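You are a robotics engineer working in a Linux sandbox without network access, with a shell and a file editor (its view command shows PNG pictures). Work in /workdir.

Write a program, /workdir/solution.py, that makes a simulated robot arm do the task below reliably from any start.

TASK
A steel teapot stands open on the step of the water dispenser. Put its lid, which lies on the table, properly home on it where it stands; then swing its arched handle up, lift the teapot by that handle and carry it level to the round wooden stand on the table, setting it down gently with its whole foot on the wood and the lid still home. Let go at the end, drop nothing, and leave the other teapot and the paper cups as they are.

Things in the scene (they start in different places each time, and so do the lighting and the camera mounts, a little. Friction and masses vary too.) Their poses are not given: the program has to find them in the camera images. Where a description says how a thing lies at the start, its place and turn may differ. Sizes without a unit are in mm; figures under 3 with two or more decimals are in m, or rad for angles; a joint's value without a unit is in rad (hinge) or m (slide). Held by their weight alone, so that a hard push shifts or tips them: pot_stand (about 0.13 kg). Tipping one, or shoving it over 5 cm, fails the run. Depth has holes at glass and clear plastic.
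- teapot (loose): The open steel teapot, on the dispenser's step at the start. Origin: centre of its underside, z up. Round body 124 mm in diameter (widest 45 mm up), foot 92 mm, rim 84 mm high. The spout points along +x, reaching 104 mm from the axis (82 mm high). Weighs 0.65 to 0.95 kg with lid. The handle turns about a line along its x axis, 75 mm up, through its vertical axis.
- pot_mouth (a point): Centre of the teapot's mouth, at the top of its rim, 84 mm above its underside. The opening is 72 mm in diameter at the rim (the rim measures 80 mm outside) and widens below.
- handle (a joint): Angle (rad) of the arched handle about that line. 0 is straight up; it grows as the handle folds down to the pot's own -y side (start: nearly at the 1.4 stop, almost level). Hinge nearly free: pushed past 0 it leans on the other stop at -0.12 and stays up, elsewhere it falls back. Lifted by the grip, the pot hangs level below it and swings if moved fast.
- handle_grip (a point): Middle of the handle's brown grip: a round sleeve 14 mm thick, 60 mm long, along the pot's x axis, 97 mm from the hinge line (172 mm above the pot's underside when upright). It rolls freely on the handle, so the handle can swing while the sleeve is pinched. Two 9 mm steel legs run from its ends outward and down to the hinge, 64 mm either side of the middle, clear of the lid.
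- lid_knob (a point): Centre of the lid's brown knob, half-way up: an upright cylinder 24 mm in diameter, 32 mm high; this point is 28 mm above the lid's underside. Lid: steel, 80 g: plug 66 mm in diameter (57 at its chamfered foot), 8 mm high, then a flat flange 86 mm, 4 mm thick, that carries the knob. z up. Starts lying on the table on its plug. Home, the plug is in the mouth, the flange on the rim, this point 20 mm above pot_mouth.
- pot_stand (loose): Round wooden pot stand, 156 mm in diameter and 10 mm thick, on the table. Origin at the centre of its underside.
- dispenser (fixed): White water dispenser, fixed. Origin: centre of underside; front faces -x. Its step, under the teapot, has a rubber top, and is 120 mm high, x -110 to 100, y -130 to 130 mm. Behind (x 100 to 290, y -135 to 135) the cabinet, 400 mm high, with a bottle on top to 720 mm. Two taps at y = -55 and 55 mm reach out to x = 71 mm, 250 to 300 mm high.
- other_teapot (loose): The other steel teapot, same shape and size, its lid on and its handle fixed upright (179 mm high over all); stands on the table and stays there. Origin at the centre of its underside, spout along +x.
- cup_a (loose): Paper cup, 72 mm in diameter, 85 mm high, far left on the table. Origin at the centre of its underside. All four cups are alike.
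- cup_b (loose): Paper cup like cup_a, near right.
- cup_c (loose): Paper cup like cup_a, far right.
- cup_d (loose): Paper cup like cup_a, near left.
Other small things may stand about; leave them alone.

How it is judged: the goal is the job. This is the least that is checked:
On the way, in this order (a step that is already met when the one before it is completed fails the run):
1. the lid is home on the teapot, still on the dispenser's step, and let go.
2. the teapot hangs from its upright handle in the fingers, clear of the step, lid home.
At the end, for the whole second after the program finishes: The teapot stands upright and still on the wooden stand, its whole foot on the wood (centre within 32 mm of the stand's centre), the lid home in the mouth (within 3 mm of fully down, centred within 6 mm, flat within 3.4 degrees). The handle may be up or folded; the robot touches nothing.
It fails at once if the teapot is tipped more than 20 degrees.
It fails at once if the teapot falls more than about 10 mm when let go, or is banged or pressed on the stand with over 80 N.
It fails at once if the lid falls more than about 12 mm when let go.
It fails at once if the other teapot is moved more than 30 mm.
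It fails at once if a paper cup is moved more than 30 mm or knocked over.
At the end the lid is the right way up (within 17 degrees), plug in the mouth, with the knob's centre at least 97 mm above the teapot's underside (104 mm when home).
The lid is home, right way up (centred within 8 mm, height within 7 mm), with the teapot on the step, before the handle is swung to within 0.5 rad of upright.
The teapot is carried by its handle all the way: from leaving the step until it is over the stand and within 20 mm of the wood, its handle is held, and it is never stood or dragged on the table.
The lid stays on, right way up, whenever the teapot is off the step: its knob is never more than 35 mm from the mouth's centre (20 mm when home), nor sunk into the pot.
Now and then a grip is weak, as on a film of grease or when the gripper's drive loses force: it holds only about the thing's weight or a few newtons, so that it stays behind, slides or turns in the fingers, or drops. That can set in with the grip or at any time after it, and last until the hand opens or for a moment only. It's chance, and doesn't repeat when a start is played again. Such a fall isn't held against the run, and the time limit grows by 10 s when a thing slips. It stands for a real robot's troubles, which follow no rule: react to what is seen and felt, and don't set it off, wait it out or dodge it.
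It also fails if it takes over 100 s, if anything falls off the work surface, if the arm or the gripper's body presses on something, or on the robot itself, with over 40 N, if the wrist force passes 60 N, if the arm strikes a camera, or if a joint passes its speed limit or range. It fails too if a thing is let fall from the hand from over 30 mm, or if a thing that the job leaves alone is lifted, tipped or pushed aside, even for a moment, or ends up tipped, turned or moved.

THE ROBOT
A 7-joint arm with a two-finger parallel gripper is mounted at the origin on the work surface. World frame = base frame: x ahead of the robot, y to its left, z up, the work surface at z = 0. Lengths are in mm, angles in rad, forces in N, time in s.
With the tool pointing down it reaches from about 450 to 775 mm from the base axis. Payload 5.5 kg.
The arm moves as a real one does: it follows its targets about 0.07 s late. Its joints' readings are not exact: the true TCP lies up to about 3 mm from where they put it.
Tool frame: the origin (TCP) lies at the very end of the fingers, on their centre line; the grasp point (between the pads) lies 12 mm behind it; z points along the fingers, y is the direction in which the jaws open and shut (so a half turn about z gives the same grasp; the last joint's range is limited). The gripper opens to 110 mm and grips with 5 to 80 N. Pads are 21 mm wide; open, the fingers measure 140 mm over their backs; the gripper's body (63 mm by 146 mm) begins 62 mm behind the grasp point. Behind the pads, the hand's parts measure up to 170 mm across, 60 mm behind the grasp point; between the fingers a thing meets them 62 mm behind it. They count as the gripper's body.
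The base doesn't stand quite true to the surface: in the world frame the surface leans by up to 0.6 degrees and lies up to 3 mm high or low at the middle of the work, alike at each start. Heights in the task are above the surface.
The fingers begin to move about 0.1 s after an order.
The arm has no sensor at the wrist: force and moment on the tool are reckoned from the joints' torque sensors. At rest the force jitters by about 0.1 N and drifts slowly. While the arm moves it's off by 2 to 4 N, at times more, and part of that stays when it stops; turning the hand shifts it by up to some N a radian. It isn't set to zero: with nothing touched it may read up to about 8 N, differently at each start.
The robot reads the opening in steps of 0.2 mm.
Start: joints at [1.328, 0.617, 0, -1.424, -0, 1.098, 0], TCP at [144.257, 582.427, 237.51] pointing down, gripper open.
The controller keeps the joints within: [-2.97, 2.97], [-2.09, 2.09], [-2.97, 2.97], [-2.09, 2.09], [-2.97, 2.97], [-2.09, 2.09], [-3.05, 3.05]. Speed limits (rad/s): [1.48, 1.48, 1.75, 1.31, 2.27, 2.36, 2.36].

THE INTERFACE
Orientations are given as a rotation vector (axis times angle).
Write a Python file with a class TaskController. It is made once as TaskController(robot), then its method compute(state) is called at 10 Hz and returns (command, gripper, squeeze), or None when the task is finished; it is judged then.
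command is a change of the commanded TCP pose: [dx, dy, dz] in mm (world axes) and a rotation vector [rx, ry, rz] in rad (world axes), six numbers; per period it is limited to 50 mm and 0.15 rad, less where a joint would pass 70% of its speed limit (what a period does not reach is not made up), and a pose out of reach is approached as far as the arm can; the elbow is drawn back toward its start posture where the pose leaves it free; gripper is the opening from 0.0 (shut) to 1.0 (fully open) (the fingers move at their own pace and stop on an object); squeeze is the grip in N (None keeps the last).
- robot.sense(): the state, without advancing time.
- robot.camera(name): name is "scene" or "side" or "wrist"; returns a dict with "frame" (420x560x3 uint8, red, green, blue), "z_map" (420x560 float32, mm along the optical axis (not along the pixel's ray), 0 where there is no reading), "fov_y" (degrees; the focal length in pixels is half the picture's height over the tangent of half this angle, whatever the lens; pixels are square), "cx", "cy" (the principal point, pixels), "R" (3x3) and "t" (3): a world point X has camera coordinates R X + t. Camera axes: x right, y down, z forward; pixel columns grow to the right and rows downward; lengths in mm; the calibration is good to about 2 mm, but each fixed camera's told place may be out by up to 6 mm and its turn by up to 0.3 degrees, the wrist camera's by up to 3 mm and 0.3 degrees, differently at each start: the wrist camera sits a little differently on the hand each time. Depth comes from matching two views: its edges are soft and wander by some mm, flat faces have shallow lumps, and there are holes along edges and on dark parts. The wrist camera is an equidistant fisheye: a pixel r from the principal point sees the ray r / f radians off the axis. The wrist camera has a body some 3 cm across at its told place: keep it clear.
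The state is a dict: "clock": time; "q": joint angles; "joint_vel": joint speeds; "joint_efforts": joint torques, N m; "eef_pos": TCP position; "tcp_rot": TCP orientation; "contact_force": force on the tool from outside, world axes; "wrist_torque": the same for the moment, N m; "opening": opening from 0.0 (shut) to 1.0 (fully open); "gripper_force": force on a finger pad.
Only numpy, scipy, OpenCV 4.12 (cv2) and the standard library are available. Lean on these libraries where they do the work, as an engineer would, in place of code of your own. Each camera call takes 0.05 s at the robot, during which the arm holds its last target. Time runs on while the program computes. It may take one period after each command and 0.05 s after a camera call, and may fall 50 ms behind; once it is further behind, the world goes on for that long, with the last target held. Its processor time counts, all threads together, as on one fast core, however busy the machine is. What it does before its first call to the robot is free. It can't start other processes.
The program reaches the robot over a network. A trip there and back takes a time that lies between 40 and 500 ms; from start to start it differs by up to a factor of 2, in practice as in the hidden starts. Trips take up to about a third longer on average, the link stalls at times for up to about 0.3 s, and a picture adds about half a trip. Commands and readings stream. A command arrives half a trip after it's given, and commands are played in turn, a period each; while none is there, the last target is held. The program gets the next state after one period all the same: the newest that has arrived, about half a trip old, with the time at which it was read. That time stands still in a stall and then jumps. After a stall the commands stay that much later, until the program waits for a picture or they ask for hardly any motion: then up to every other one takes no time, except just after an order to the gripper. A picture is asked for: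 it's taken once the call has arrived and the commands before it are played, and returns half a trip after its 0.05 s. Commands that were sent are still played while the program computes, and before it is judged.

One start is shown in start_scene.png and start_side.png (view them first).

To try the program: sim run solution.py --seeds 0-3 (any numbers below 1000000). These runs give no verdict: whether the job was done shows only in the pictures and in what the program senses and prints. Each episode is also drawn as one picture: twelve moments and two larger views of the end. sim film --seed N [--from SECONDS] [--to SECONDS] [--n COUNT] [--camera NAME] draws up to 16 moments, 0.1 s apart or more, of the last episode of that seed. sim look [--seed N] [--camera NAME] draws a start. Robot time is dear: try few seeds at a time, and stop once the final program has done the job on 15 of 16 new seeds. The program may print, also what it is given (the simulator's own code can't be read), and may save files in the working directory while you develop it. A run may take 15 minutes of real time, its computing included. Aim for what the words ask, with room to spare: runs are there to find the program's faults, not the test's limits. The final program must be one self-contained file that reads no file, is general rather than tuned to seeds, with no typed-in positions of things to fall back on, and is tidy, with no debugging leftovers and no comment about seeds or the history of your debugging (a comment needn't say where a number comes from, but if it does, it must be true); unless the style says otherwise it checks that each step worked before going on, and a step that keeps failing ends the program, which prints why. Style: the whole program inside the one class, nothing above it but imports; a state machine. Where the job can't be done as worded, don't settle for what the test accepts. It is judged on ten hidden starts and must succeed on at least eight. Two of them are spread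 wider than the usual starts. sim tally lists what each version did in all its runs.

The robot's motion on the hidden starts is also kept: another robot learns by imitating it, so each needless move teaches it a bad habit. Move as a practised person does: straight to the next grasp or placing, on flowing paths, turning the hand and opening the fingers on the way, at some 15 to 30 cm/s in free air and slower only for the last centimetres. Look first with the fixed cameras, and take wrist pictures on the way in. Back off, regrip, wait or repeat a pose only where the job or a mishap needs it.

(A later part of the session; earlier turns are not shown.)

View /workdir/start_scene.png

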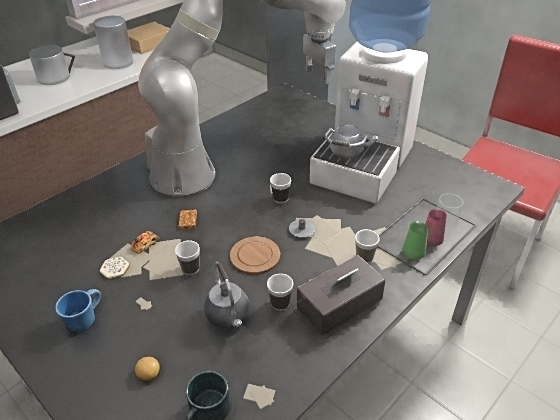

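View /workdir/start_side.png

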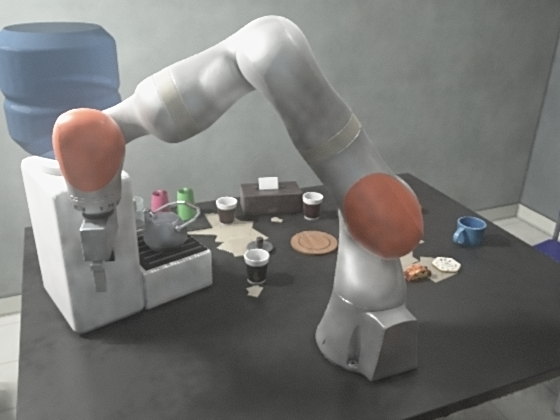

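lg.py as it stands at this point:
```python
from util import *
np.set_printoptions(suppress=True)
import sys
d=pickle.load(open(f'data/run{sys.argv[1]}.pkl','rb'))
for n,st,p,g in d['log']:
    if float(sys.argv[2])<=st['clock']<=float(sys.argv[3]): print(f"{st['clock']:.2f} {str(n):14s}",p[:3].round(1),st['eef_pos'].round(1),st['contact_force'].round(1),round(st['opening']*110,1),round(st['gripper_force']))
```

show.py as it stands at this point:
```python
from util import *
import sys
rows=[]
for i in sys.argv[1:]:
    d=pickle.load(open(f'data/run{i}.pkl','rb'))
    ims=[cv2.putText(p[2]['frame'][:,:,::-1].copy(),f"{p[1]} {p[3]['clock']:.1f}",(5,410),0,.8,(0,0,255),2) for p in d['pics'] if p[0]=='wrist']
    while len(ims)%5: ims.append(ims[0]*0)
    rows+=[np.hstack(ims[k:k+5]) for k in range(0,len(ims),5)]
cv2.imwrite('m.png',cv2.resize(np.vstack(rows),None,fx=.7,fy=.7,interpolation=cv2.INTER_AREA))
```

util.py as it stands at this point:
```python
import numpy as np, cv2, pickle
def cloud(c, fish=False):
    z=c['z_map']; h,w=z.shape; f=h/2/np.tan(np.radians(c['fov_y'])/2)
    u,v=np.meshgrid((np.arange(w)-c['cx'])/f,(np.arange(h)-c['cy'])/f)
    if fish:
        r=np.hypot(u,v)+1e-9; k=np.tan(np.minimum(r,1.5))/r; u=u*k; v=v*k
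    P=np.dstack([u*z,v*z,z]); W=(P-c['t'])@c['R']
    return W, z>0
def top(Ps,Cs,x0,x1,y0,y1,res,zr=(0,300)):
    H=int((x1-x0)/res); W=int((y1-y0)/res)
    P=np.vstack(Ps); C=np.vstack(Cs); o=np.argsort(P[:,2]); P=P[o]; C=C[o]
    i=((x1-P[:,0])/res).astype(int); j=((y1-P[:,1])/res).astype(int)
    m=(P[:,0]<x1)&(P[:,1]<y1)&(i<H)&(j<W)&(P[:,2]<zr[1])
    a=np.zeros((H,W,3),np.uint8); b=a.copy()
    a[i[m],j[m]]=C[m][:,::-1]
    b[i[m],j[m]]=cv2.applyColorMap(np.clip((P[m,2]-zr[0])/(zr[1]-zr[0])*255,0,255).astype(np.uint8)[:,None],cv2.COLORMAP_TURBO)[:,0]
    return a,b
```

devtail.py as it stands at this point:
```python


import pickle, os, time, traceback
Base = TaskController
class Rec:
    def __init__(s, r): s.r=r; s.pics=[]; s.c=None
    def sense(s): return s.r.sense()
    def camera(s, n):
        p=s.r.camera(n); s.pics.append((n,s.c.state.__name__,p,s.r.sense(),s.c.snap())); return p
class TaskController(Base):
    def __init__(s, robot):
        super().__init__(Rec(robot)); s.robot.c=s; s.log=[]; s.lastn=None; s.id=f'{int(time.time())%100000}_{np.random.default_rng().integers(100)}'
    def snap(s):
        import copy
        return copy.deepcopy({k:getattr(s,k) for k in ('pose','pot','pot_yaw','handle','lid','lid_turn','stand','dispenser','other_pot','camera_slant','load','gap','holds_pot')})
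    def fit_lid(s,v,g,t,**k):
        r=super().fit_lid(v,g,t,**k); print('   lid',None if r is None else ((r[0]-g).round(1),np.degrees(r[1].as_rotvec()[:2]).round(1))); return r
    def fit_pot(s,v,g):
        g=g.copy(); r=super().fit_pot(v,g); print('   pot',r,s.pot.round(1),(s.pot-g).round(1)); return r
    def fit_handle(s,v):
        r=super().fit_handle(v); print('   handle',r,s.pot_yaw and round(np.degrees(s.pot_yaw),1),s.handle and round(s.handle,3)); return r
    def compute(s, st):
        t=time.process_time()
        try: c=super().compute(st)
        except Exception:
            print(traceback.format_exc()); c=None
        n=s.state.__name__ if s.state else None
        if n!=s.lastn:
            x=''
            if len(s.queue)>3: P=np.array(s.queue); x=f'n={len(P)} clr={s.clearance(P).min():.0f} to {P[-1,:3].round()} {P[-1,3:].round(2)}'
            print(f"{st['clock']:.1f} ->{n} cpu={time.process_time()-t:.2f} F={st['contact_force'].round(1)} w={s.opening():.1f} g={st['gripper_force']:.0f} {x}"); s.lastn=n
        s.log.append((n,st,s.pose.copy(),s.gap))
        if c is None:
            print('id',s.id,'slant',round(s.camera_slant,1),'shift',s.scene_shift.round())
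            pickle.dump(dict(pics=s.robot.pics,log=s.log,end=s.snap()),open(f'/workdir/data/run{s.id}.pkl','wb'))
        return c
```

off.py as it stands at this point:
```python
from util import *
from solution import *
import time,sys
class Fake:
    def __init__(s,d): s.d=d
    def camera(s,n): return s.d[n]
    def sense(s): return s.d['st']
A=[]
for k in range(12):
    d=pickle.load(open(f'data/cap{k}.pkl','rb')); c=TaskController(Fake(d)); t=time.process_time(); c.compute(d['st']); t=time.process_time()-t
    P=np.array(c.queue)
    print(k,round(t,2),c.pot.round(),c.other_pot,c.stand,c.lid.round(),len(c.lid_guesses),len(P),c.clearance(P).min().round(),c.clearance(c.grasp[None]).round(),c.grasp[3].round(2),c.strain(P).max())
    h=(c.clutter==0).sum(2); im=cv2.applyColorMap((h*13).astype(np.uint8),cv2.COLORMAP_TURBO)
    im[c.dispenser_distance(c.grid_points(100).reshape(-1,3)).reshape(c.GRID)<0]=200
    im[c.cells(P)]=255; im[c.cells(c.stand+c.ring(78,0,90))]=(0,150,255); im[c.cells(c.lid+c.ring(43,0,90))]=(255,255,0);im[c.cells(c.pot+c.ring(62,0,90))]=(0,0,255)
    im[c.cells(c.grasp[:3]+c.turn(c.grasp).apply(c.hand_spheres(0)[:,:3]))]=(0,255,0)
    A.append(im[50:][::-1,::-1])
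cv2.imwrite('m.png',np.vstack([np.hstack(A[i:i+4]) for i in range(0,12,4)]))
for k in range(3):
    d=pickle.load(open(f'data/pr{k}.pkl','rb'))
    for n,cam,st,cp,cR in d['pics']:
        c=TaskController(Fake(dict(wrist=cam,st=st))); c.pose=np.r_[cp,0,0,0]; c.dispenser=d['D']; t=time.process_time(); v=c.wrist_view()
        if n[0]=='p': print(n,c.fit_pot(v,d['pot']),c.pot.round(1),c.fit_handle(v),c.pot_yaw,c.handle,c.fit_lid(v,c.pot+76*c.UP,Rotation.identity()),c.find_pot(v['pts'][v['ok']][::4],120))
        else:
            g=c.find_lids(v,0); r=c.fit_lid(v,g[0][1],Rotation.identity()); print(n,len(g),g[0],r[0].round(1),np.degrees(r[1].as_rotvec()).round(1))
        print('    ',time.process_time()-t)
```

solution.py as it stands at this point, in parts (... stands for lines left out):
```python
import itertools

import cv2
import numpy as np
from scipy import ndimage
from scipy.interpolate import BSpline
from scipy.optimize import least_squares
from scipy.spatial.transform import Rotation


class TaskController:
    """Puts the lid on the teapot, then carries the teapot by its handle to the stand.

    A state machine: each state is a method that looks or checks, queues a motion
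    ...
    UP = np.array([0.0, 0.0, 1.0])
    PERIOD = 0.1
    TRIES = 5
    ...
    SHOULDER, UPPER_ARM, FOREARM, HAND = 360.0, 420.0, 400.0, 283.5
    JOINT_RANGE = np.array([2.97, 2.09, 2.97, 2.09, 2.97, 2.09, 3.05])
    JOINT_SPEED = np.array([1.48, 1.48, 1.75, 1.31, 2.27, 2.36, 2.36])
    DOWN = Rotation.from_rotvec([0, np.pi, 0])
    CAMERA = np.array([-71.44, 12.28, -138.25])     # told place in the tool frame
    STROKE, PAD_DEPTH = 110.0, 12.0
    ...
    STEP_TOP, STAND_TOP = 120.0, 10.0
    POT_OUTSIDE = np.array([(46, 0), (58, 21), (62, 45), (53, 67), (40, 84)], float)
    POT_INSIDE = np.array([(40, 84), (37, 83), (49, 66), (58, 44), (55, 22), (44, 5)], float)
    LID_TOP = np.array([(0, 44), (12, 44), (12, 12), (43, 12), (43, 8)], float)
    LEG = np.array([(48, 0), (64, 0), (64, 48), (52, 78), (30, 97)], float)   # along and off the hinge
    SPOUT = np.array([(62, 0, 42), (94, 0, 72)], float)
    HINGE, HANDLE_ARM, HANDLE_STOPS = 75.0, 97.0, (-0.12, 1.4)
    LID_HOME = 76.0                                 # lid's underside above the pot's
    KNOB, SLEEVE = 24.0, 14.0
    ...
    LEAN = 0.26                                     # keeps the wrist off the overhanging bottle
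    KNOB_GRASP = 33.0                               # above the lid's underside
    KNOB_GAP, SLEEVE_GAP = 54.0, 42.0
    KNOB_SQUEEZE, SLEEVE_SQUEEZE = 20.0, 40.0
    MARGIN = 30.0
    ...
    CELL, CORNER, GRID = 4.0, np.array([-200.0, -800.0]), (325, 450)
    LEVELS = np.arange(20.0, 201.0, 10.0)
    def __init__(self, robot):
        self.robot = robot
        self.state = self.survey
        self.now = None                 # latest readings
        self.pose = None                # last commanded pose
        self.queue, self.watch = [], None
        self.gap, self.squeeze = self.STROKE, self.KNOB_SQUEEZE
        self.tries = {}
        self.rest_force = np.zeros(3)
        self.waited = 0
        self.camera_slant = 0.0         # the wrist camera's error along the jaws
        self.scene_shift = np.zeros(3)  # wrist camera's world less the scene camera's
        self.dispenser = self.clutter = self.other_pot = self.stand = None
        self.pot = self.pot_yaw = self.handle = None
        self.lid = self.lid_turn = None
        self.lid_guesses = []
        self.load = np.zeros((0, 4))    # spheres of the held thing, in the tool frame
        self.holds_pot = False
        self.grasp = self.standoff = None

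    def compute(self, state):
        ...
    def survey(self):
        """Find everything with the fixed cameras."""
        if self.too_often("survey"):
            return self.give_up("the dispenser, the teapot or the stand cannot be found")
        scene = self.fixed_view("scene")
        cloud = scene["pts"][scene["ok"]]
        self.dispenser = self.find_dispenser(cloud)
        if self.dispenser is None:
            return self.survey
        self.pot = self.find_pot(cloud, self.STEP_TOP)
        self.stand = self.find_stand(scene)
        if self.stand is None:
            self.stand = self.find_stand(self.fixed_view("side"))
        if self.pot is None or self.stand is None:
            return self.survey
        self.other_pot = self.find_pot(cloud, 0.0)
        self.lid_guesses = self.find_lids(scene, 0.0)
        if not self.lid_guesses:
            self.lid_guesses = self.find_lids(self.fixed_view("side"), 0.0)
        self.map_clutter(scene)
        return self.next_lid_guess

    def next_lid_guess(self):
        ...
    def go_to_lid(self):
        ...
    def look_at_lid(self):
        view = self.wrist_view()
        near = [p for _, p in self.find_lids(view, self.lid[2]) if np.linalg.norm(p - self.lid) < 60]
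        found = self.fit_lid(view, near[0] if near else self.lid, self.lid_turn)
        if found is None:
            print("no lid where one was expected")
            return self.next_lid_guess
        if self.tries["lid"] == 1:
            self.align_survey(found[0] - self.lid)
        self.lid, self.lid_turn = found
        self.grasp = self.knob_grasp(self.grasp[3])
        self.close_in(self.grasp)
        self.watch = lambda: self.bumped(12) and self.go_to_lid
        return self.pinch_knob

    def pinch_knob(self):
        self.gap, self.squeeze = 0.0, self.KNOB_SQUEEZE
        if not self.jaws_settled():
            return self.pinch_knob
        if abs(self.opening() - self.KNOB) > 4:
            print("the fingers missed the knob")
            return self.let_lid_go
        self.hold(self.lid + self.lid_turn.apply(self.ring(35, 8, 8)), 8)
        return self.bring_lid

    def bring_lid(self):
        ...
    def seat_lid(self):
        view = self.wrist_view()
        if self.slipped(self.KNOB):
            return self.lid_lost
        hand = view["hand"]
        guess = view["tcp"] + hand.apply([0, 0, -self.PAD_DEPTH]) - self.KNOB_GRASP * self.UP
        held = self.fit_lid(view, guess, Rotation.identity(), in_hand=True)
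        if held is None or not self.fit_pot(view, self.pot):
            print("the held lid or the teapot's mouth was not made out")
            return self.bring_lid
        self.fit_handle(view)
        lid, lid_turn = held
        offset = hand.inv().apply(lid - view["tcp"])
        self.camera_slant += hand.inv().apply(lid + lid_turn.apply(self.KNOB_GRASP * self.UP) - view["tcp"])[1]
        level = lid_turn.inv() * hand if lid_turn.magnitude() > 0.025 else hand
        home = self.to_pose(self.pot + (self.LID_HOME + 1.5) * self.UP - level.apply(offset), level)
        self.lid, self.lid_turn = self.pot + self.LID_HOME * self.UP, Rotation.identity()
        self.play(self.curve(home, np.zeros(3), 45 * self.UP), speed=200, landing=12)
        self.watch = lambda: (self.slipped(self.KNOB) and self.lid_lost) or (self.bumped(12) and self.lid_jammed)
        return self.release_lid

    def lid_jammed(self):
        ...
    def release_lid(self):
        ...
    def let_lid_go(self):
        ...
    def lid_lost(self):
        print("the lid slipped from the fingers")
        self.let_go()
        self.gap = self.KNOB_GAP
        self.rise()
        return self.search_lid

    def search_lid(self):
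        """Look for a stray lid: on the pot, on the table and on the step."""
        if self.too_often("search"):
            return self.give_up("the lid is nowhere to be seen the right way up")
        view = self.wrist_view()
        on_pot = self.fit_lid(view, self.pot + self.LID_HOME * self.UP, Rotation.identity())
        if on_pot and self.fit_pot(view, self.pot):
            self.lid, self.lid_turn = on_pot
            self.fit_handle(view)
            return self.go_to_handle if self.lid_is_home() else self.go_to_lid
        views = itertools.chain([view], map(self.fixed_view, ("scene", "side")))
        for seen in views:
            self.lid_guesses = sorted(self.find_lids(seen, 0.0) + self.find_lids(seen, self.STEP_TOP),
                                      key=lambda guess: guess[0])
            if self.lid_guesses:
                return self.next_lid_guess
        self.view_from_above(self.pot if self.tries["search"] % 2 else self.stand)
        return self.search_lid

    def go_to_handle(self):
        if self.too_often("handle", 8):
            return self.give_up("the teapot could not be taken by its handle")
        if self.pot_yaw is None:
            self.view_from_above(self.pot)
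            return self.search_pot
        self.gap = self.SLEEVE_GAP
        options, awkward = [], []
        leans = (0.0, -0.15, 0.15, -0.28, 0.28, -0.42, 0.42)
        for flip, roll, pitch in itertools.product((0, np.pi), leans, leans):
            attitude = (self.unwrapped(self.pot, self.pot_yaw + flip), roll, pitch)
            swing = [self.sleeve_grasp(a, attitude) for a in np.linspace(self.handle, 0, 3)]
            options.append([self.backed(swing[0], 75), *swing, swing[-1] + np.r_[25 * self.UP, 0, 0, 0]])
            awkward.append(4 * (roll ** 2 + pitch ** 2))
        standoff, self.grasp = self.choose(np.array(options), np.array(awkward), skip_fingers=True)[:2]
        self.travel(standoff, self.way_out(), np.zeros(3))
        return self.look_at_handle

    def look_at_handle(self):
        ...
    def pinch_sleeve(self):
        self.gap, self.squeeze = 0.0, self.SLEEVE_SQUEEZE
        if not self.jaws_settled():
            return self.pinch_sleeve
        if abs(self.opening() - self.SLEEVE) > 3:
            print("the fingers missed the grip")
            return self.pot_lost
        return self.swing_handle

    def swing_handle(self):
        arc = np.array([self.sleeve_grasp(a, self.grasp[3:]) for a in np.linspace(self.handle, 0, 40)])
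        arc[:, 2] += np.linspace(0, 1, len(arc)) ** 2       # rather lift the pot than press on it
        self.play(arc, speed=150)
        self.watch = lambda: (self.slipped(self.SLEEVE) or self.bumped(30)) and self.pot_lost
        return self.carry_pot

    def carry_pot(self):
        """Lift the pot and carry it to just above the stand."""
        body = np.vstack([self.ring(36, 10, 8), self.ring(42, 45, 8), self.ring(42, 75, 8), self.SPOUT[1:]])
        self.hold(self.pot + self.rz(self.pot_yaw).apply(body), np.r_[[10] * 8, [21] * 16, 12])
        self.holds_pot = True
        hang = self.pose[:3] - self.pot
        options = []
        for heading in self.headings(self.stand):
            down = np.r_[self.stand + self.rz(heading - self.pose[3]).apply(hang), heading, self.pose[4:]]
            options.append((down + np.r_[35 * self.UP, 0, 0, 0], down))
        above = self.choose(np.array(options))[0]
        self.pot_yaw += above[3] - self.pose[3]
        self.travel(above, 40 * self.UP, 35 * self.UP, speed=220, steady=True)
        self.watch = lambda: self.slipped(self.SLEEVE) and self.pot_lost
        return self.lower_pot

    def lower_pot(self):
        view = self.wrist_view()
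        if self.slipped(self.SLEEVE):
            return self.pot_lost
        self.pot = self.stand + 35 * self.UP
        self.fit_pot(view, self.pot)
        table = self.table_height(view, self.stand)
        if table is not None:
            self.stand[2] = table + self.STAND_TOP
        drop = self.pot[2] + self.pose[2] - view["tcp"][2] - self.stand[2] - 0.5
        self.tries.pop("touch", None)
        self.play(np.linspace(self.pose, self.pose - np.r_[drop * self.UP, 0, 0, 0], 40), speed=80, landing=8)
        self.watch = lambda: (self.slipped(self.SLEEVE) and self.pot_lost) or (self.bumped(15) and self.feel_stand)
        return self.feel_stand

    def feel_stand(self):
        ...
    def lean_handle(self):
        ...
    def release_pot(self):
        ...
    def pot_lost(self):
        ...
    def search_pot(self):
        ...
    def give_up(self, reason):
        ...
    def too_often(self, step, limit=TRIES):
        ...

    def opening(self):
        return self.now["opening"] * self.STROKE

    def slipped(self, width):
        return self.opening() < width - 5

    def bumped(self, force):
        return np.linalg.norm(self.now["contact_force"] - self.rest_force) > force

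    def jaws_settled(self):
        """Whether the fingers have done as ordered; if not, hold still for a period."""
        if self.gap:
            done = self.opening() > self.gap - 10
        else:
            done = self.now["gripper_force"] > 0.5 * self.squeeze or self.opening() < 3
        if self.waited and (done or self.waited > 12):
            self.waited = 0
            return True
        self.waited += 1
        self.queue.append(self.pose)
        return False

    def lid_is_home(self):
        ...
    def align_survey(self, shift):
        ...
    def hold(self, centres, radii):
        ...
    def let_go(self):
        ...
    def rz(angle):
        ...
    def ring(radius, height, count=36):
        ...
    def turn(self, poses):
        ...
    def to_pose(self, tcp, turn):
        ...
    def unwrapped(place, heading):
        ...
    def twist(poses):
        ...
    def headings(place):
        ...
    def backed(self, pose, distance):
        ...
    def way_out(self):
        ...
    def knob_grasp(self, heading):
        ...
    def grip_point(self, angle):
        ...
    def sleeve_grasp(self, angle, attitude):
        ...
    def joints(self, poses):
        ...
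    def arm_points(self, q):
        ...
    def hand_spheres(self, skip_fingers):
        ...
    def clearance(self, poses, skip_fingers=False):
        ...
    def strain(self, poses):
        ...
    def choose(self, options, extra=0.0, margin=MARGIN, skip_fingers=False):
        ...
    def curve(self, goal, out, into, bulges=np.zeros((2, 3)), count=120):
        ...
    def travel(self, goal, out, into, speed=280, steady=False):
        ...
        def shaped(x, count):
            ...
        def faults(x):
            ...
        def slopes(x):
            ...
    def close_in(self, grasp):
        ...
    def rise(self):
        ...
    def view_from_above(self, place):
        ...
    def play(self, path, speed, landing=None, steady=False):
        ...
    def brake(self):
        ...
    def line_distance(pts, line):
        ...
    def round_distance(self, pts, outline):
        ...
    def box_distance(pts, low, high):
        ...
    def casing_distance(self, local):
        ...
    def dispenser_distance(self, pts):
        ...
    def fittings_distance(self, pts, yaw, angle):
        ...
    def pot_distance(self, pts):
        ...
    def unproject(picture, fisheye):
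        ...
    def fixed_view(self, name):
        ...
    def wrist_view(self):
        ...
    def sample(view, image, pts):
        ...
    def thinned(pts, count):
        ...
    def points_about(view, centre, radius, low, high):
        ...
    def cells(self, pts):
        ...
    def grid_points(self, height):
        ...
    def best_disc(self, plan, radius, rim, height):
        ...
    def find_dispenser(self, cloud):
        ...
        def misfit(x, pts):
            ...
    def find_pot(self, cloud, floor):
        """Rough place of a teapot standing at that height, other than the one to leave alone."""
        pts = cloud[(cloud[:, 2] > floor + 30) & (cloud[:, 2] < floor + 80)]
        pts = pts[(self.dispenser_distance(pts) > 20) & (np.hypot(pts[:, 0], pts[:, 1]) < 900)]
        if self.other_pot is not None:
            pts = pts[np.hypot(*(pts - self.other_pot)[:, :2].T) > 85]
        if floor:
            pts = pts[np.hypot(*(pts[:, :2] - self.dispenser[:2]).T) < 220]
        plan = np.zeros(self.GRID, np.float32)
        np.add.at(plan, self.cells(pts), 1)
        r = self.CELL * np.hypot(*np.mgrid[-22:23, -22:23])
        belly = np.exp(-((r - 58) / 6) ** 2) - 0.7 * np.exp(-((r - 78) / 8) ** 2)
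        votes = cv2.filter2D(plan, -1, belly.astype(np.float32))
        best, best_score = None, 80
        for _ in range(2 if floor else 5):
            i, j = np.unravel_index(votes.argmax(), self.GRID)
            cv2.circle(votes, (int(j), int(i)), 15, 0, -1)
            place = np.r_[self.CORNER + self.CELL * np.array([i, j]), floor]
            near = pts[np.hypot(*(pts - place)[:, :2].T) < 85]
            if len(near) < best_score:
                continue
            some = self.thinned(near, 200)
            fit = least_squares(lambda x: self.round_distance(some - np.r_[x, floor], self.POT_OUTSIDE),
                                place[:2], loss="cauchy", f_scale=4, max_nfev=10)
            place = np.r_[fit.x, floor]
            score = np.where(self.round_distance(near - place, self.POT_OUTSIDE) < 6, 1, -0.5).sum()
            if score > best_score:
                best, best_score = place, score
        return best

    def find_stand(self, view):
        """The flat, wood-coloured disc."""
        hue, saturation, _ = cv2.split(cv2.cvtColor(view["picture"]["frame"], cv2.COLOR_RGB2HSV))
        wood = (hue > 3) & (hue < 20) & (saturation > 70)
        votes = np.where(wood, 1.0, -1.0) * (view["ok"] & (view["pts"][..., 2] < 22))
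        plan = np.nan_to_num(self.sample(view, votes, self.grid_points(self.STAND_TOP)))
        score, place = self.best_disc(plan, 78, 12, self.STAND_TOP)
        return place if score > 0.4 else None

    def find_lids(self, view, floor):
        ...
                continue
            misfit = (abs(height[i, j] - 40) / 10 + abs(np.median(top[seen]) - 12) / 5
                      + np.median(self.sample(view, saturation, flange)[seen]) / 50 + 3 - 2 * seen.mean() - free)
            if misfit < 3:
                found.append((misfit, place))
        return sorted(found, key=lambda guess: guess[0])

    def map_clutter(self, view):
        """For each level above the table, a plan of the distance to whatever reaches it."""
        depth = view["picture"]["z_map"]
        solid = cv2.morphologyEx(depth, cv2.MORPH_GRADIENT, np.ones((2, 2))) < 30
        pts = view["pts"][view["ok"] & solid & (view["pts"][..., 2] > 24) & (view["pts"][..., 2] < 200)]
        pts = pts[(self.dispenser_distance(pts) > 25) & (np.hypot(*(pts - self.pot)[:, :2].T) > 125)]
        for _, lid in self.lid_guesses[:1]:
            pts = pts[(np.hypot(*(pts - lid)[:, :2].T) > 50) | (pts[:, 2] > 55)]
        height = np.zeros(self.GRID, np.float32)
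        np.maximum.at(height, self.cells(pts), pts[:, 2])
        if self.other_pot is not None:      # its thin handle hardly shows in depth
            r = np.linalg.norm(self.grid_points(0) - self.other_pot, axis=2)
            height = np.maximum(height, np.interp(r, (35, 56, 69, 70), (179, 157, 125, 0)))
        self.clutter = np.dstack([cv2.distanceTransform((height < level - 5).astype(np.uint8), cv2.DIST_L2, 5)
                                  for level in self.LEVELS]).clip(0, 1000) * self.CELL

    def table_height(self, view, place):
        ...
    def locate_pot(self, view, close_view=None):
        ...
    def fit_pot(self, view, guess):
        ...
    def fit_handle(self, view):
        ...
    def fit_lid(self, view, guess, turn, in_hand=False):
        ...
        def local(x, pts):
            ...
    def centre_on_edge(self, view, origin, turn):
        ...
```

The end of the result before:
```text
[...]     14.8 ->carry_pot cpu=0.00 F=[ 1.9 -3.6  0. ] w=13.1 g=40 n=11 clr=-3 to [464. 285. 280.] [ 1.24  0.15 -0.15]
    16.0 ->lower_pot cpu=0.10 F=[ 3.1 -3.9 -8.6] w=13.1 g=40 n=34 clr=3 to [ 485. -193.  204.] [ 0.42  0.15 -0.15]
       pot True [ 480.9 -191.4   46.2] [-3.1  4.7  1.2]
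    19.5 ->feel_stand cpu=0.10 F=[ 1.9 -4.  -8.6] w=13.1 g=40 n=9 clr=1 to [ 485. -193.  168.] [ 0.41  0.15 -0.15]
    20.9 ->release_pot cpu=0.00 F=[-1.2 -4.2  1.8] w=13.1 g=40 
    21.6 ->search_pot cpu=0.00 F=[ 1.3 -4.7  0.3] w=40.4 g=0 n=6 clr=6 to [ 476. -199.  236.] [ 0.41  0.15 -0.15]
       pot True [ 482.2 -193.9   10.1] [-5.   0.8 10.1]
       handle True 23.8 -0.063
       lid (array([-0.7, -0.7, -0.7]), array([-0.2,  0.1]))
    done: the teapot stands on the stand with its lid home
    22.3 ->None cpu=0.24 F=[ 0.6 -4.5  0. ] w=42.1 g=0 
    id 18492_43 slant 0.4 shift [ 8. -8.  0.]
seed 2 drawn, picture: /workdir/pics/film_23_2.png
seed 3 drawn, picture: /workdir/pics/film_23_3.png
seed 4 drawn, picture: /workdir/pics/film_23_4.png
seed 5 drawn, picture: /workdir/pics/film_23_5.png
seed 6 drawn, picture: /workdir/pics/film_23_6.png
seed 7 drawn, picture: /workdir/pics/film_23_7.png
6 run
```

```bash
cd /workdir; python3 lg.py 18490_31 5.5 9.2 | cut -c1-6,60-; python3 show.py 18490_31 18492_43 18449_10 18449_67; cat > a6.py <<'E'
from util import *
from solution import *
import glob
np.set_printoptions(suppress=True,linewidth=200)
class Fake:
    def __init__(s,c,st): s.c=c;s.st=st
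    def camera(s,n): return s.c
    def sense(s): return s.st
for f in sorted(glob.glob('data/run*.pkl')):
    d=pickle.load(open(f,'rb')); out=[]
    for n,state,cam,st,sn in d['pics'][-2:]:
        if n!='wrist': continue
        c=TaskController(Fake(cam,st)); c.__dict__.update(sn); v=c.wrist_view(); c.CELL=2.; c.CORNER=sn['stand'][:2]-150; c.GRID=(150,150)
        hue, saturation, _ = cv2.split(cv2.cvtColor(cam["frame"], cv2.COLOR_RGB2HSV))
        wood = (hue > 3) & (hue < 20) & (saturation > 70)
        votes = np.where(wood, 1.0, -1.0) * (v["ok"] & (v["pts"][..., 2] < 22))
        sc,pl=c.best_disc(np.nan_to_num(c.sample(v, votes, c.grid_points(10))),78,6,10)
        out.append((round(float(sc),2),(pl-d['end']['pot'])[:2].round()))
    print(f,out)
E
python3 a6.py
```

View /workdir/m.png

```text
5.58 p 40.4] [-1.2 -2.6  1.5] 53.9 0
5.67 p 33.2] [-0.9  0.1  2.8] 53.9 0
5.78 p 27.6] [-2.5 -0.9  0.9] 53.9 0
5.88 p 24.2] [-0.2 -0.7  1.7] 53.9 0
5.97 p 23.3] [-1.1 -0.5  1.8] 51.0 0
6.07 s 23.4] [-4.  -1.4  2.4] 23.5 21
6.15 s 23.4] [-1.1 -0.2  1.5] 23.5 20
6.28 s 23.4] [-0.7 -0.2  0.6] 23.5 20
6.36 s 25.4] [-1.9 -0.5 -0.6] 23.5 20
6.47 s 32.5] [-1.6 -1.2 -2.6] 23.5 20
6.58 s.7] [ 0.8 -1.8 -2.1] 23.5 20
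6.67 s. ] [-0.2 -4.  -1.9] 23.5 20
6.77 s.6] [-0.2 -1.5 -0.9] 23.5 20
6.86 s. ] [-1.  -1.7  0.5] 23.5 20
6.97 s [-0.6 -2.4  0.8] 23.5 20
7.08 s [-1.2 -1.3 -0.5] 23.5 20
7.17 s [-0.6 -2.7 -0.6] 23.5 20
7.28 s [-0.1 -1.8 -0.6] 23.5 20
7.38 s [ 1.2 -1.9 -1.1] 23.5 20
7.46 s [-0.8 -1.3  0.3] 23.5 20
7.57 s [-0.3 -2.1  0.2] 23.5 20
7.67 s [ 1.   0.1 -0.8] 23.5 20
7.77 s [ 0.7 -1.6 -0.3] 23.7 7
7.88 s [ 0.3 -0.3  0.4] 23.3 20
7.97 s [ 0.1 -0.8  0. ] 23.3 20
8.07 s [ 0.2 -0.7  0.8] 23.3 20
8.16 s [ 0.7 -0.8  0.1] 23.3 20
8.28 s [-0.7  0.   2.5] 23.3 20
8.38 s [-0.8  0.5  1.3] 23.3 20
8.47 s [ 0.6 -0.4  0.7] 23.3 20
8.57 s [-0.8  1.1  1.9] 23.3 20
8.67 r [-1.8  1.2  1. ] 23.3 20
9.18 r [-0.2  1.6  0.9] 23.3 20
data/run18261_2.pkl [(0.17, array([-6.,  5.])), (0.16, array([-6.,  5.]))]
data/run18261_55.pkl [(0.18, array([-7.,  4.])), (0.22, array([-7.,  4.]))]
data/run18449_10.pkl [(0.12, array([-4.,  7.])), (0.18, array([-4.,  5.]))]
data/run18449_33.pkl [(0.12, array([-4.,  2.])), (0.13, array([-4.,  2.]))]
data/run18449_67.pkl [(0.03, array([-8.,  4.])), (0.15, array([-8.,  6.]))]
data/run18449_75.pkl [(0.11, array([-8.,  9.])), (0.13, array([-6.,  7.]))]
data/run18490_31.pkl [(0.08, array([-2.,  3.])), (0.15, array([-4.,  3.]))]
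data/run18492_43.pkl [(0.04, array([-8.,  6.])), (0.13, array([-8.,  6.]))]
```

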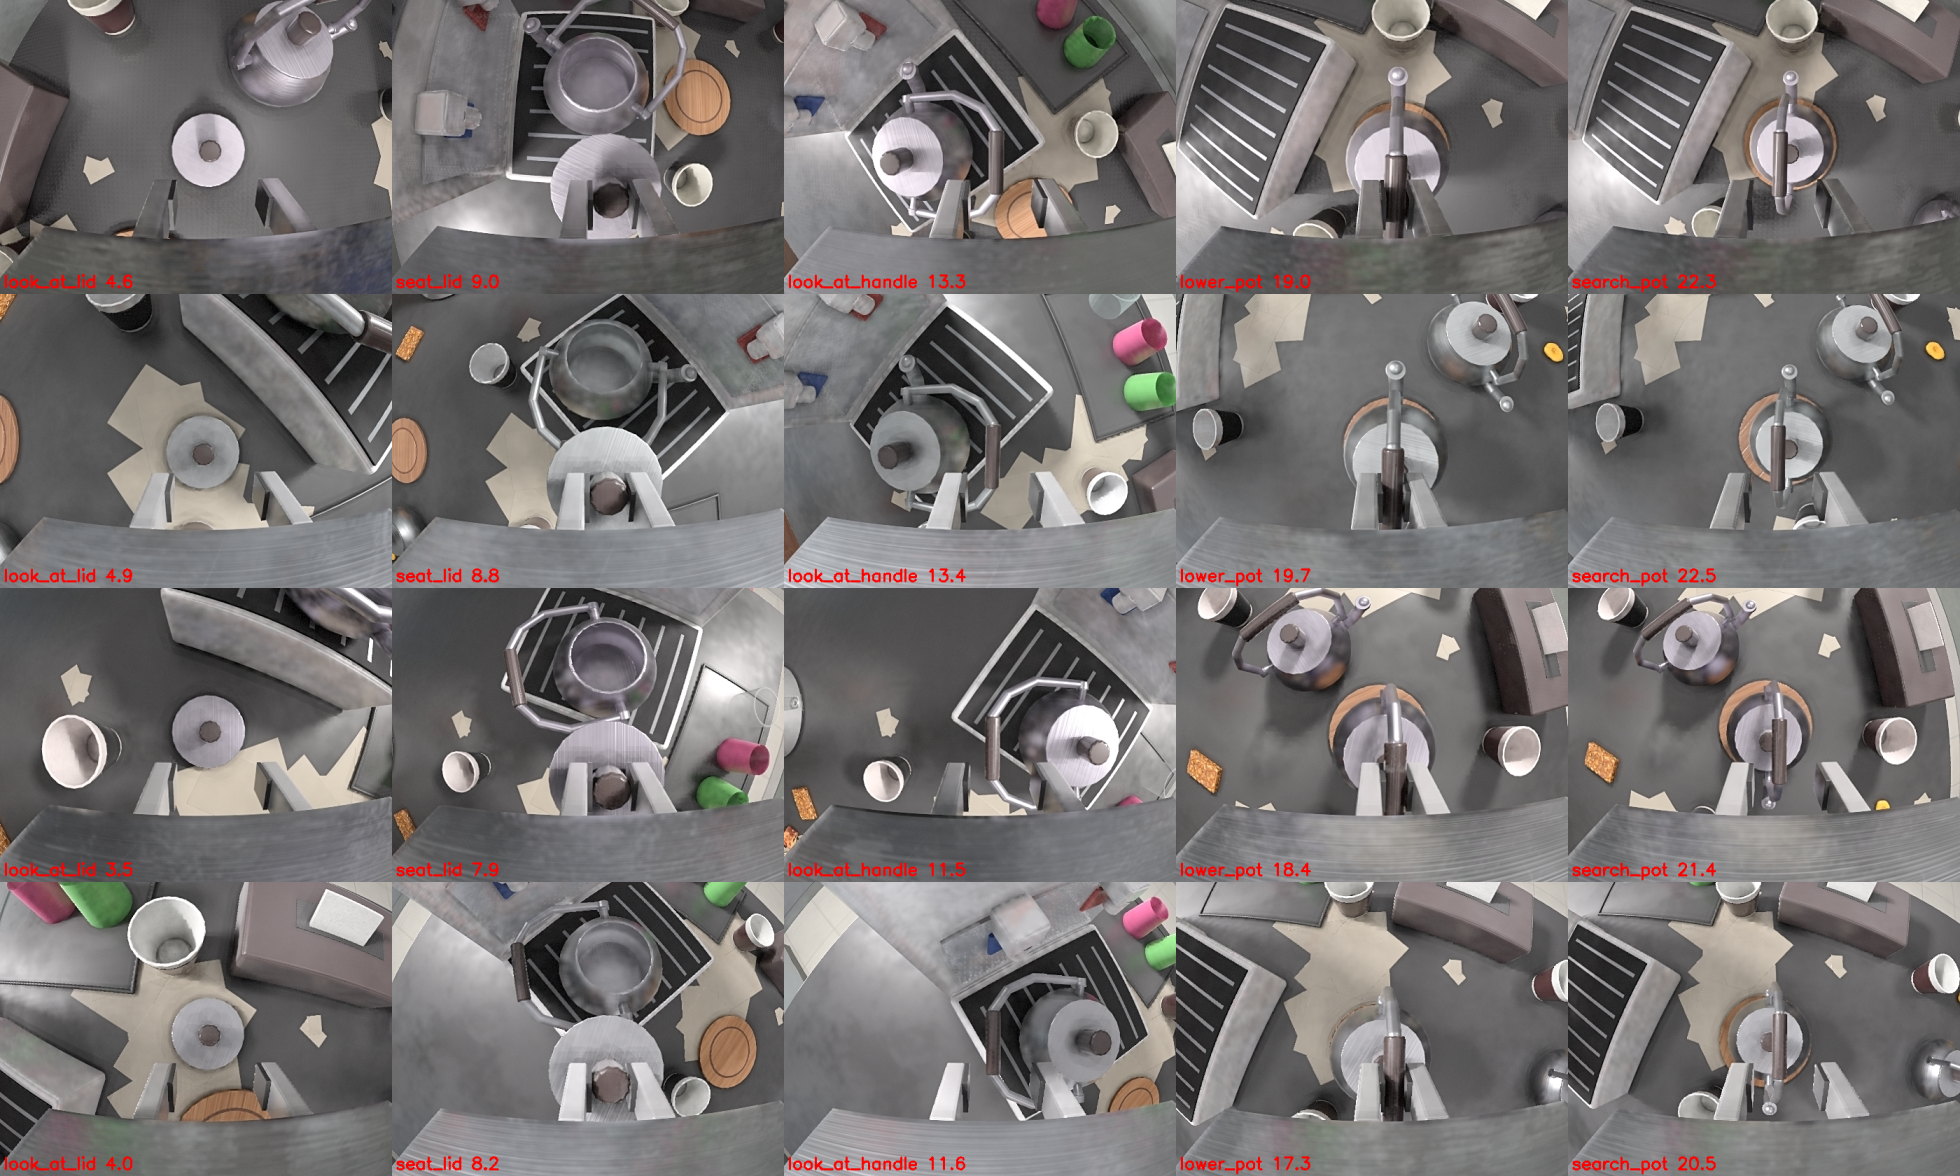

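```bash
cd /workdir; python3 - <<'E'
s=open('solution.py').read()
def rep(a,b):
    global s
    assert s.count(a)==1,a
    s=s.replace(a,b)
def between(a,b,new):
    global s
    i=s.index(a); j=s.index(b,i); s=s[:i]+new+s[j:]
rep("from scipy.spatial.transform","from scipy.spatial import cKDTree\nfrom scipy.spatial.transform")
between("    def find_stand(","    def map_clutter",'''    def find_stand(self, view, least=0.4):
        """The flat, wood-coloured disc, if at least that share of it shows."""
        hue, saturation, _ = cv2.split(cv2.cvtColor(view["picture"]["frame"], cv2.COLOR_RGB2HSV))
        wood = (hue > 3) & (hue < 20) & (saturation > 70)
        votes = np.where(wood, 1.0, -1.0) * (view["ok"] & (view["pts"][..., 2] < 22))
        plan = np.nan_to_num(self.sample(view, votes, self.grid_points(self.STAND_TOP / 2)))
        score, place = self.best_disc(plan, 78, 12, self.STAND_TOP)
        return place if score > least else None

    def find_lids(self, view, on_table=False):
        """(misfit, place) of likely lids, best first: a peak on a raised grey disc."""
        pts, ok = view["pts"], view["ok"]
        blur = 3 if view["fisheye"] else 1
        weight = cv2.GaussianBlur(ok.astype(np.float32), (0, 0), blur)
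        height = cv2.GaussianBlur(np.where(ok, pts[..., 2], 0).astype(np.float32), (0, 0), blur)
        height /= np.maximum(weight, 1e-3)
        peaks = ok & (height == cv2.dilate(height, np.ones((6 * blur - 1,) * 2)))
        peaks &= (height > 22) & (height < (65 if on_table else 270)) & (np.hypot(pts[..., 0], pts[..., 1]) < 860)
        height[weight < 0.4] = np.nan
        saturation = cv2.cvtColor(view["picture"]["frame"], cv2.COLOR_RGB2HSV)[..., 1].astype(np.float32)
        found = []
        for peak, ray in zip(height[peaks], pts[peaks] - view["eye"]):
            floor = 0.0 if on_table else peak - 42
            place = view["eye"] + ray * (floor + 38 - view["eye"][2]) / ray[2] - 38 * self.UP
            flange = place + self.ring(30, 12)
            top = self.sample(view, height, flange) - floor
            seen = np.abs(top - 12) < 18
            if seen.mean() < 0.35 or (floor > 40 and self.is_other_pot(place)):
                continue
            free = np.mean(self.sample(view, height, place + self.ring(62, 0)) - floor < 8)
            misfit = (abs(peak - floor - 40) / 10 + abs(np.median(top[seen]) - 12) / 5
                      + np.median(self.sample(view, saturation, flange)[seen]) / 50 + 3 - 2 * seen.mean() - free)
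            if misfit < 3 and free > 0.3:
                found.append((misfit, place))
        return sorted(found, key=lambda guess: guess[0])

    def is_other_pot(self, pts):
        if self.other_pot is None:
            return np.zeros(pts.shape[:-1], bool)
        return np.linalg.norm((pts - self.other_pot)[..., :2], axis=-1) < 85

    def see_lid(self, view, centre, radius):
        """Fit the lid to a wrist picture, within that distance of a place; keep it if it fits."""
        guesses = [(place, Rotation.identity()) for _, place in self.find_lids(view)
                   if np.hypot(*(place - centre)[:2]) < radius]
        for guess in guesses[:4] + [(self.lid, self.lid_turn)] * (self.lid is not None):
            found = self.fit_lid(view, *guess)
            if found:
                self.lid, self.lid_turn = found
                return True
        return False

''')
rep('''        if self.other_pot is not None:
            pts = pts[np.hypot(*(pts - self.other_pot)[:, :2].T) > 85]
''','''        pts = pts[~self.is_other_pot(pts)]
''')
rep('''        height = np.zeros(self.GRID, np.float32)
''','''        pts = pts[cKDTree(pts).query(pts, 5)[0][:, -1] < 11]      # stray readings at edges
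        height = np.zeros(self.GRID, np.float32)
''')
rep('''        self.lid_guesses = self.find_lids(scene, 0.0)
        if not self.lid_guesses:
            self.lid_guesses = self.find_lids(self.fixed_view("side"), 0.0)
''','''        self.lid_guesses = self.find_lids(scene, on_table=True)
        self.lid_in_scene = bool(self.lid_guesses) and self.lid_guesses[0][0] < 2.2
        if not self.lid_in_scene:
            self.lid_guesses += self.find_lids(self.fixed_view("side"), on_table=True)
            self.lid_guesses.sort(key=lambda guess: guess[0])
''')
rep("        self.lid_guesses = []\n","        self.lid_guesses, self.lid_in_scene = [], False\n")
between("        view = self.wrist_view()\n        near = [p","        self.grasp = self.knob_grasp(self.grasp[3])",'''        expected = self.lid
        if not self.see_lid(self.wrist_view(), expected, 70):
            print("no lid where one was expected")
            return self.next_lid_guess
        if self.lid_in_scene and self.tries["lid"] == 1:
            self.align_survey(self.lid - expected)
        if np.linalg.norm(self.knob_grasp(self.grasp[3])[:3] - self.grasp[:3]) > 40:
            return self.go_to_lid
''')
between("    def search_lid(","    def go_to_handle",'''    def search_lid(self):
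        """Look for a stray lid: first under the hand, then with the fixed cameras."""
        if self.too_often("search"):
            return self.give_up("the lid is nowhere to be seen the right way up")
        view = self.wrist_view()
        if self.see_lid(view, self.pose[:3], 400):
            if np.hypot(*(self.lid - self.pot)[:2]) < 30 and self.fit_pot(view, self.pot):
                self.fit_handle(view)
            return self.go_to_handle if self.lid_is_home() else self.go_to_lid
        for name in ("scene", "side"):
            self.lid_guesses = [guess for guess in self.find_lids(self.fixed_view(name)) if guess[0] < 2][:2]
            if self.lid_guesses:
                return self.next_lid_guess
        self.view_from_above(self.stand if self.tries["search"] % 2 else self.pot)
        return self.search_lid

''')
rep('''        if abs(self.opening() - self.SLEEVE) > 3:
            print("the fingers missed the grip")
            return self.pot_lost
        return self.swing_handle
''','''        if abs(self.opening() - self.SLEEVE) > 3:
            print("the fingers missed the grip")
            return self.pot_lost
        return self.swing_handle if self.handle else self.carry_pot

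    def regrip_sleeve(self):
        """The fingers press too weakly to lift: open round the sleeve and close again."""
        self.gap = self.SLEEVE_GAP - 8
        if not self.jaws_settled():
            return self.regrip_sleeve
        if self.too_often("regrip"):
            return self.give_up("the gripper has no force")
        print("the grip was weak")
        return self.pinch_sleeve
''')
rep('''        self.play(arc, speed=150)
''','''        self.play(arc, speed=150)
        self.handle = 0.0
''')
rep('''        """Lift the pot and carry it to just above the stand."""
''','''        """Lift the pot and carry it to just above the stand."""
        if self.weak():
            return self.regrip_sleeve
''')
rep('''        if abs(self.opening() - self.KNOB) > 4:
            print("the fingers missed the knob")
''','''        if abs(self.opening() - self.KNOB) > 4 or self.weak():
            print("the fingers have no firm hold of the knob")
''')
rep('''    def bumped(self''','''    def weak(self):
        return self.now["gripper_force"] < 0.5 * self.squeeze

    def bumped(self''')
rep('''done = self.now["gripper_force"] > 0.5 * self.squeeze or self.opening() < 3''','''done = not self.weak() or self.opening() < 3''')
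rep('''        self.play(np.linspace(self.pose, self.pose - np.r_[drop * self.UP, 0, 0, 0], 40), speed=80, landing=8)
''','''        down = self.pose - np.r_[drop * self.UP, 0, 0, 0]
        seen = self.find_stand(view, least=0.08)
        off_centre = seen is not None and 10 < np.hypot(*(seen - self.pot)[:2]) < 45
        if off_centre:
            self.stand[:2] = seen[:2]
            down[:2] += (seen - self.pot)[:2]
        self.play(self.curve(down, np.zeros(3), 0.6 * drop * self.UP), speed=80, landing=8, steady=off_centre)
''')
open('solution.py','w').write(s)
t=open('devtail.py').read()
t=t.replace("        n=s.state.__name__ if s.state else None\n","""        n=s.state.__name__ if s.state else None
        if c is not None and INJ and n==INJ[0][0] and not hasattr(s,'injected'):
            s.cnt=getattr(s,'cnt',0)+1
            if s.cnt>=INJ[0][1]:
                c=(c[0],INJ[0][2]/110,c[2])
                if s.cnt==INJ[0][1]: print('INJECT',st['clock'],s.pose.round())
                if s.cnt>=INJ[0][1]+INJ[0][3]: s.injected=1
""").replace("Base = TaskController","INJ = []\nBase = TaskController")
open('devtail.py','w').write(t)
E
cat > inj.sh <<'E'
cat solution.py devtail.py | sed "s/^INJ = \[\]/INJ = [$2]/" > inj_$1.py; sim run inj_$1.py --seeds $1 | cut -c1-140
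E
sed -i 's/g=c.find_lids(v,0)/g=c.find_lids(v)/' off.py; OMP_NUM_THREADS=1 python3 off.py | cut -c1-150 | grep -v ^pot; sh inj.sh 8 "('seat_lid',13,28,1)"; sh inj.sh 9 "('lower_pot',17,18,1)"
```

```text
0 0.58 [517. 412. 120.] [433.56755878 -46.29954372   0.        ] [ 532. -240.   10.] [708.  78.   0.] 1 32 34.0 [27.] 0.51 0.0
1 0.28 [365. 455. 120.] [368.86614326 -28.6097973    0.        ] [560.  12.  10.] [ 477. -198.    0.] 0 39 45.0 [45.] 0.41 0.0035484020036897213
2 0.31 [479. 345. 120.] [ 566.23406117 -297.32657366    0.        ] [540.  40.  10.] [679.  92.   0.] 0 33 35.0 [50.] 0.13 0.0
3 0.31 [526. 419. 120.] [ 573.49954524 -294.06538829    0.        ] [ 504. -112.   10.] [507.  42.   0.] 0 32 26.0 [35.] 1.28 0.0014790000829693617
4 0.32 [501. 440. 120.] [ 654.8986798 -409.555543     0.       ] [ 540. -196.   10.] [607. 221.   0.] 1 26 35.0 [55.] 0.35 0.0
5 0.32 [536. 337. 120.] [492.33545472 -10.19130631   0.        ] [ 560. -168.   10.] [494. 182.   0.] 1 27 34.0 [14.] 1.95 0.002494411767806015
6 0.27 [547. 259. 120.] [ 577.48177033 -282.64212726    0.        ] [576.  52.  10.] [ 591. -142.    0.] 0 35 35.0 [30.] -1.04 0.0
7 0.46 [466. 286. 120.] [ 657.78571124 -221.4954254     0.        ] [ 472. -184.   10.] [583. 162.   0.] 0 40 6.0 [19.] 2.87 0.0
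8 0.35 [561. 286. 120.] [ 599.5142325  -290.44760323    0.        ] [576. -64.  10.] [503.  74.   0.] 1 34 33.0 [32.] 2.15 0.003303646115535075
9 0.32 [452. 416. 120.] [470.17248853 -73.76860108   0.        ] [648. 120.  10.] [ 611. -337.    0.] 0 44 10.0 [56.] -0.5 0.0033332699923608877
10 0.33 [540. 360. 120.] [ 643.65684193 -289.44291019    0.        ] [480.  52.  10.] [669. 180.   0.] 1 32 29.0 [25.] 0.46 0.0
11 0.29 [504. 361. 120.] [ 328.19615252 -142.37854606    0.        ] [476. 140.  10.] [ 499. -144.    0.] 0 37 37.0 [29.] 0.32 0.0021425992492897783
     0.1477253740000002
     0.14412858800000006
lid260 2 (np.float64(0.8730409145355225), array([614.93985399, 216.28396238,   1.06411743])) [ 6.149e+02  2.166e+02 -6.000e-01] [-0.4 -0.1  0. ]
     0.08866789500000039
lid140 1 (np.float64(1.151751783159044), array([615.09742159, 215.66509025,   1.58657837])) [ 6.151e+02  2.176e+02 -6.000e-01] [-0.  -0.3  0. ]
     0.0808311779999995
     0.2089519210000006
     0.2378451549999996
lid260 7 (np.float64(0.8603967030843099), array([500.60998503,  48.31325872,   3.4815712 ])) [500.   48.1   1.5] [-0.1  0.1  0. ]
     0.12084561999999988
lid140 2 (np.float64(0.9324858718448215), array([499.08019519,  44.60776939,   3.77643204])) [500.5  48.9   1.8] [-0.2 -0.   0. ]
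     0.0872226790000008
     0.25016625100000045
     0.14964301399999957
lid260 5 (np.float64(0.7789603339301215), array([679.28344574,  87.21638837,   1.60739899])) [ 6.791e+02  8.780e+01 -6.000e-01] [-0.2 -0.1  0. ]
     0.08685901100000049
lid140 3 (np.float64(0.8896340794033475), array([679.42958111,  89.86038899,   2.19629669])) [ 6.79e+02  8.86e+01 -1.00e-01] [-0.2 -0.5  0. ]
     0.08358918099999979
seed 8: ran (30.82 s, 1.16 s of it while the program computed)
  peaks (forces smoothed over 0.04 s; joint_speed as a share of its limit): {'wrist_N': 13.11, 'joint_speed': 0.55}
  printed:
    0.0 ->look_at_lid cpu=0.58 F=[-0.4 -0.8  2.6] w=110.0 g=0 n=34 clr=33 to [516.  54. 123.] [ 2.15  0.   -0.26]
       lid (array([ 4.1, -2.1, -2.4]), array([-0.2, -0.5]))
    4.2 ->pinch_knob cpu=0.15 F=[ 3.3 -1.   1.9] w=53.9 g=0 n=10 clr=32 to [482.  89.  21.] [ 2.15  0.   -0.26]
    6.5 ->seat_lid cpu=0.19 F=[ 3.2 -0.8  2.8] w=23.5 g=20 n=19 clr=28 to [613. 220. 270.] [ 2.3   0.   -0.26]
    INJECT 7.7333 [606. 136. 252.   2.   0.  -0.]
    the lid slipped from the fingers
    8.3 ->search_lid cpu=0.00 F=[ 4.6 -1.3  1.1] w=8.2 g=0 n=5 clr=66 to [626. 205. 316.] [ 2.3   0.   -0.26]
       lid (array([-0.6, -2.2, -1.4]), array([-0.2, -0.3]))
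    8.9 ->look_at_lid cpu=0.22 F=[ 3.5 -0.8  0.6] w=53.9 g=0 n=16 clr=42 to [652. 138. 124.] [ 2.83  0.   -0.26]
       lid (array([-4. ,  1. , -2.3]), array([-0.1, -0.3]))
    11.0 ->pinch_knob cpu=0.16 F=[6.2 0.8 3.3] w=53.9 g=0 n=9 clr=22 to [627. 149.  23.] [ 2.83  0.   -0.26]
    13.1 ->seat_lid cpu=0.32 F=[5.  1.4 1.5] w=23.5 g=20 n=24 clr=19 to [644. 273. 270.] [ 2.9   0.   -0.26]
       lid (array([ 0.4, -0.5,  0.4]), array([ 0. , -0.5]))
       pot True [545.2 298.5 120.8] [2.8 0.8 0.8]
       handle True 348.4 1.4
    15.6 ->release_lid cpu=0.22 F=[6.4 0.4 0.1] w=23.5 g=17 n=16 clr=-7 to [542. 300. 219.] [ 2.9   0.   -0.26]
    18.3 ->look_at_handle cpu=0.20 F=[5.7 1.1 2.1] w=40.3 g=0 n=12 clr=4 to [535. 203. 273.] [ 2.94  0.   -0.15]
       pot True [545.  298.8 121.4] [-0.2  0.4  0.6]
       handle True 347.7 1.4
       lid (array([-0.1, -0.3, -0.8]), array([ 0.2, -0.5]))
    19.6 ->pinch_sleeve cpu=0.15 F=[4.8 1.9 1.3] w=42.1 g=0 n=8 clr=9 to [523. 206. 199.] [ 2.93  0.   -0.15]
    21.4 ->carry_pot cpu=0.00 F=[4.7 3.  1.9] w=13.1 g=40 n=11 clr=-11 to [543. 299. 281.] [ 2.93  0.   -0.15]
    22.6 ->lower_pot cpu=0.06 F=[ 3.  -0.4 -2.8] w=13.1 g=40 n=29 clr=4 to [556. -51. 204.] [ 2.31  0.   -0.15]
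       pot True [558.9 -50.3  45.8] [1.9 1.8 0.8]
    25.6 ->feel_stand cpu=0.10 F=[ 3.5 -1.  -4.4] w=13.1 g=40 n=9 clr=85 to [555. -51. 170.] [ 2.31  0.   -0.15]
    27.4 ->release_pot cpu=0.00 F=[2.8 1.4 2.3] w=13.1 g=40 
    28.2 ->search_pot cpu=0.00 F=[ 1.8 -1.1  1.9] w=37.7 g=0 n=6 clr=8 to [568. -53. 238.] [ 2.31  0.   -0.15]
       pot True [557.3 -52.8  11.1] [ 3.4 -4.  11.1]
       handle True 312.2 -0.078
       lid (array([-0.4,  0.1, -0.6]), array([-0.2, -0.2]))
    done: the teapot stands on the stand with its lid home
    28.8 ->None cpu=0.31 F=[3.  0.4 0.9] w=42.1 g=0 
    id 18690_88 slant 0.5 shift [-19.  12.   0.]
seed 8 drawn, picture: /workdir/pics/film_24_8.png
1 run
seed 9: ran (44.91 s, 2.89 s of it while the program computed)
  peaks (forces smoothed over 0.04 s; joint_speed as a share of its limit): {'wrist_N': 9.26, 'joint_speed': 0.5}
  printed:
    0.0 ->look_at_lid cpu=0.53 F=[-1.1 -0.7 -0.9] w=110.0 g=0 n=44 clr=10 to [ 590. -326.  123.] [-0.5   0.   -0.26]
       lid (array([-2.1,  1. , -2.2]), array([-0. , -0.1]))
    4.9 ->pinch_knob cpu=0.15 F=[-4.8 -2.9 -4. ] w=53.9 g=0 n=9 clr=57 to [ 619. -342.   24.] [-0.5   0.   -0.26]
    6.7 ->seat_lid cpu=0.13 F=[-3.1 -1.4 -0.7] w=23.5 g=20 n=35 clr=29 to [379. 343. 270.] [ 0.73  0.   -0.26]
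       lid (array([ 1.3, -1.2,  0.1]), array([-0. , -0.2]))
       pot True [458.3 411.2 121.3] [ 0.9 -1.8  1.3]
       handle True 308.3 1.4
    10.3 ->release_lid cpu=0.12 F=[-2.8 -1.2 -2.8] w=23.5 g=20 n=15 clr=-7 to [459. 414. 220.] [ 0.73  0.   -0.26]
    12.6 ->look_at_handle cpu=0.16 F=[-2.  -2.6  0.2] w=39.9 g=0 n=20 clr=2 to [389. 345. 273.] [ 2.24  0.   -0.15]
       pot True [458.  412.2 122.1] [-0.3  1.   0.8]
       handle True 308.0 1.4
       lid (array([ 0.3,  0.1, -0.8]), array([-0.2, -0.4]))
    14.7 ->pinch_sleeve cpu=0.16 F=[-1.7  1.8 -1.9] w=42.1 g=0 n=8 clr=9 to [381. 355. 200.] [ 2.23  0.   -0.15]
    16.4 ->carry_pot cpu=0.00 F=[-2.6  0.6 -0.5] w=13.1 g=40 n=11 clr=-11 to [457. 414. 281.] [ 2.23  0.   -0.15]
    17.6 ->lower_pot cpu=0.07 F=[-1.4  0.4 -8. ] w=13.1 g=40 n=29 clr=4 to [653. 119. 204.] [ 1.78  0.   -0.15]
    INJECT 19.2083 [579. 231. 292.   2.   0.  -0.]
    19.8 ->pot_lost cpu=0.00 F=[-2.4 -0.6 -2.1] w=1.1 g=0 
    the teapot's handle is not held
    20.4 ->search_pot cpu=0.00 F=[-2.9  1.2 -1.5] w=37.3 g=0 n=6 clr=80 to [643. 128. 307.] [ 1.8   0.   -0.15]
       pot True [585.8 220.1   7.4] [-2.3  4.   7.4]
       handle True 105.4 -0.019
       lid None
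       lid None
       lid None
       lid None
       lid None
    21.1 ->look_at_lid cpu=1.04 F=[-2.5  0.7 -9. ] w=42.1 g=0 n=30 clr=76 to [ 680. -150.  151.] [-1.04  0.   -0.26]
       lid None
    no lid where one was expected
       lid None
       lid None
    no lid where one was expected
       lid None
       lid None
       lid None
       lid None
       lid None
    no lid where one was expected
       lid None
    36.1 ->search_lid cpu=0.80 F=[-2.7 -2.2 -1.9] w=53.9 g=0 n=19 clr=57 to [522. 210. 249.] [ 0.16  0.   -0.26]
       lid None
    39.6 ->look_at_lid cpu=0.30 F=[-2.5 -2.3 -2. ] w=53.9 g=0 n=28 clr=76 to [572. 376. 202.] [ 2.61  0.   -0.26]
       lid None
    no lid where one was expected
    giving up: the lid is nowhere to be seen the right way up
    43.2 ->None cpu=0.15 F=[-3.3  0.7 -3.3] w=53.9 g=0 
    id 18754_66 slant -1.6 shift [ 6. -3.  0.]
seed 9 drawn, picture: /workdir/pics/film_25_9.png
1 run
```

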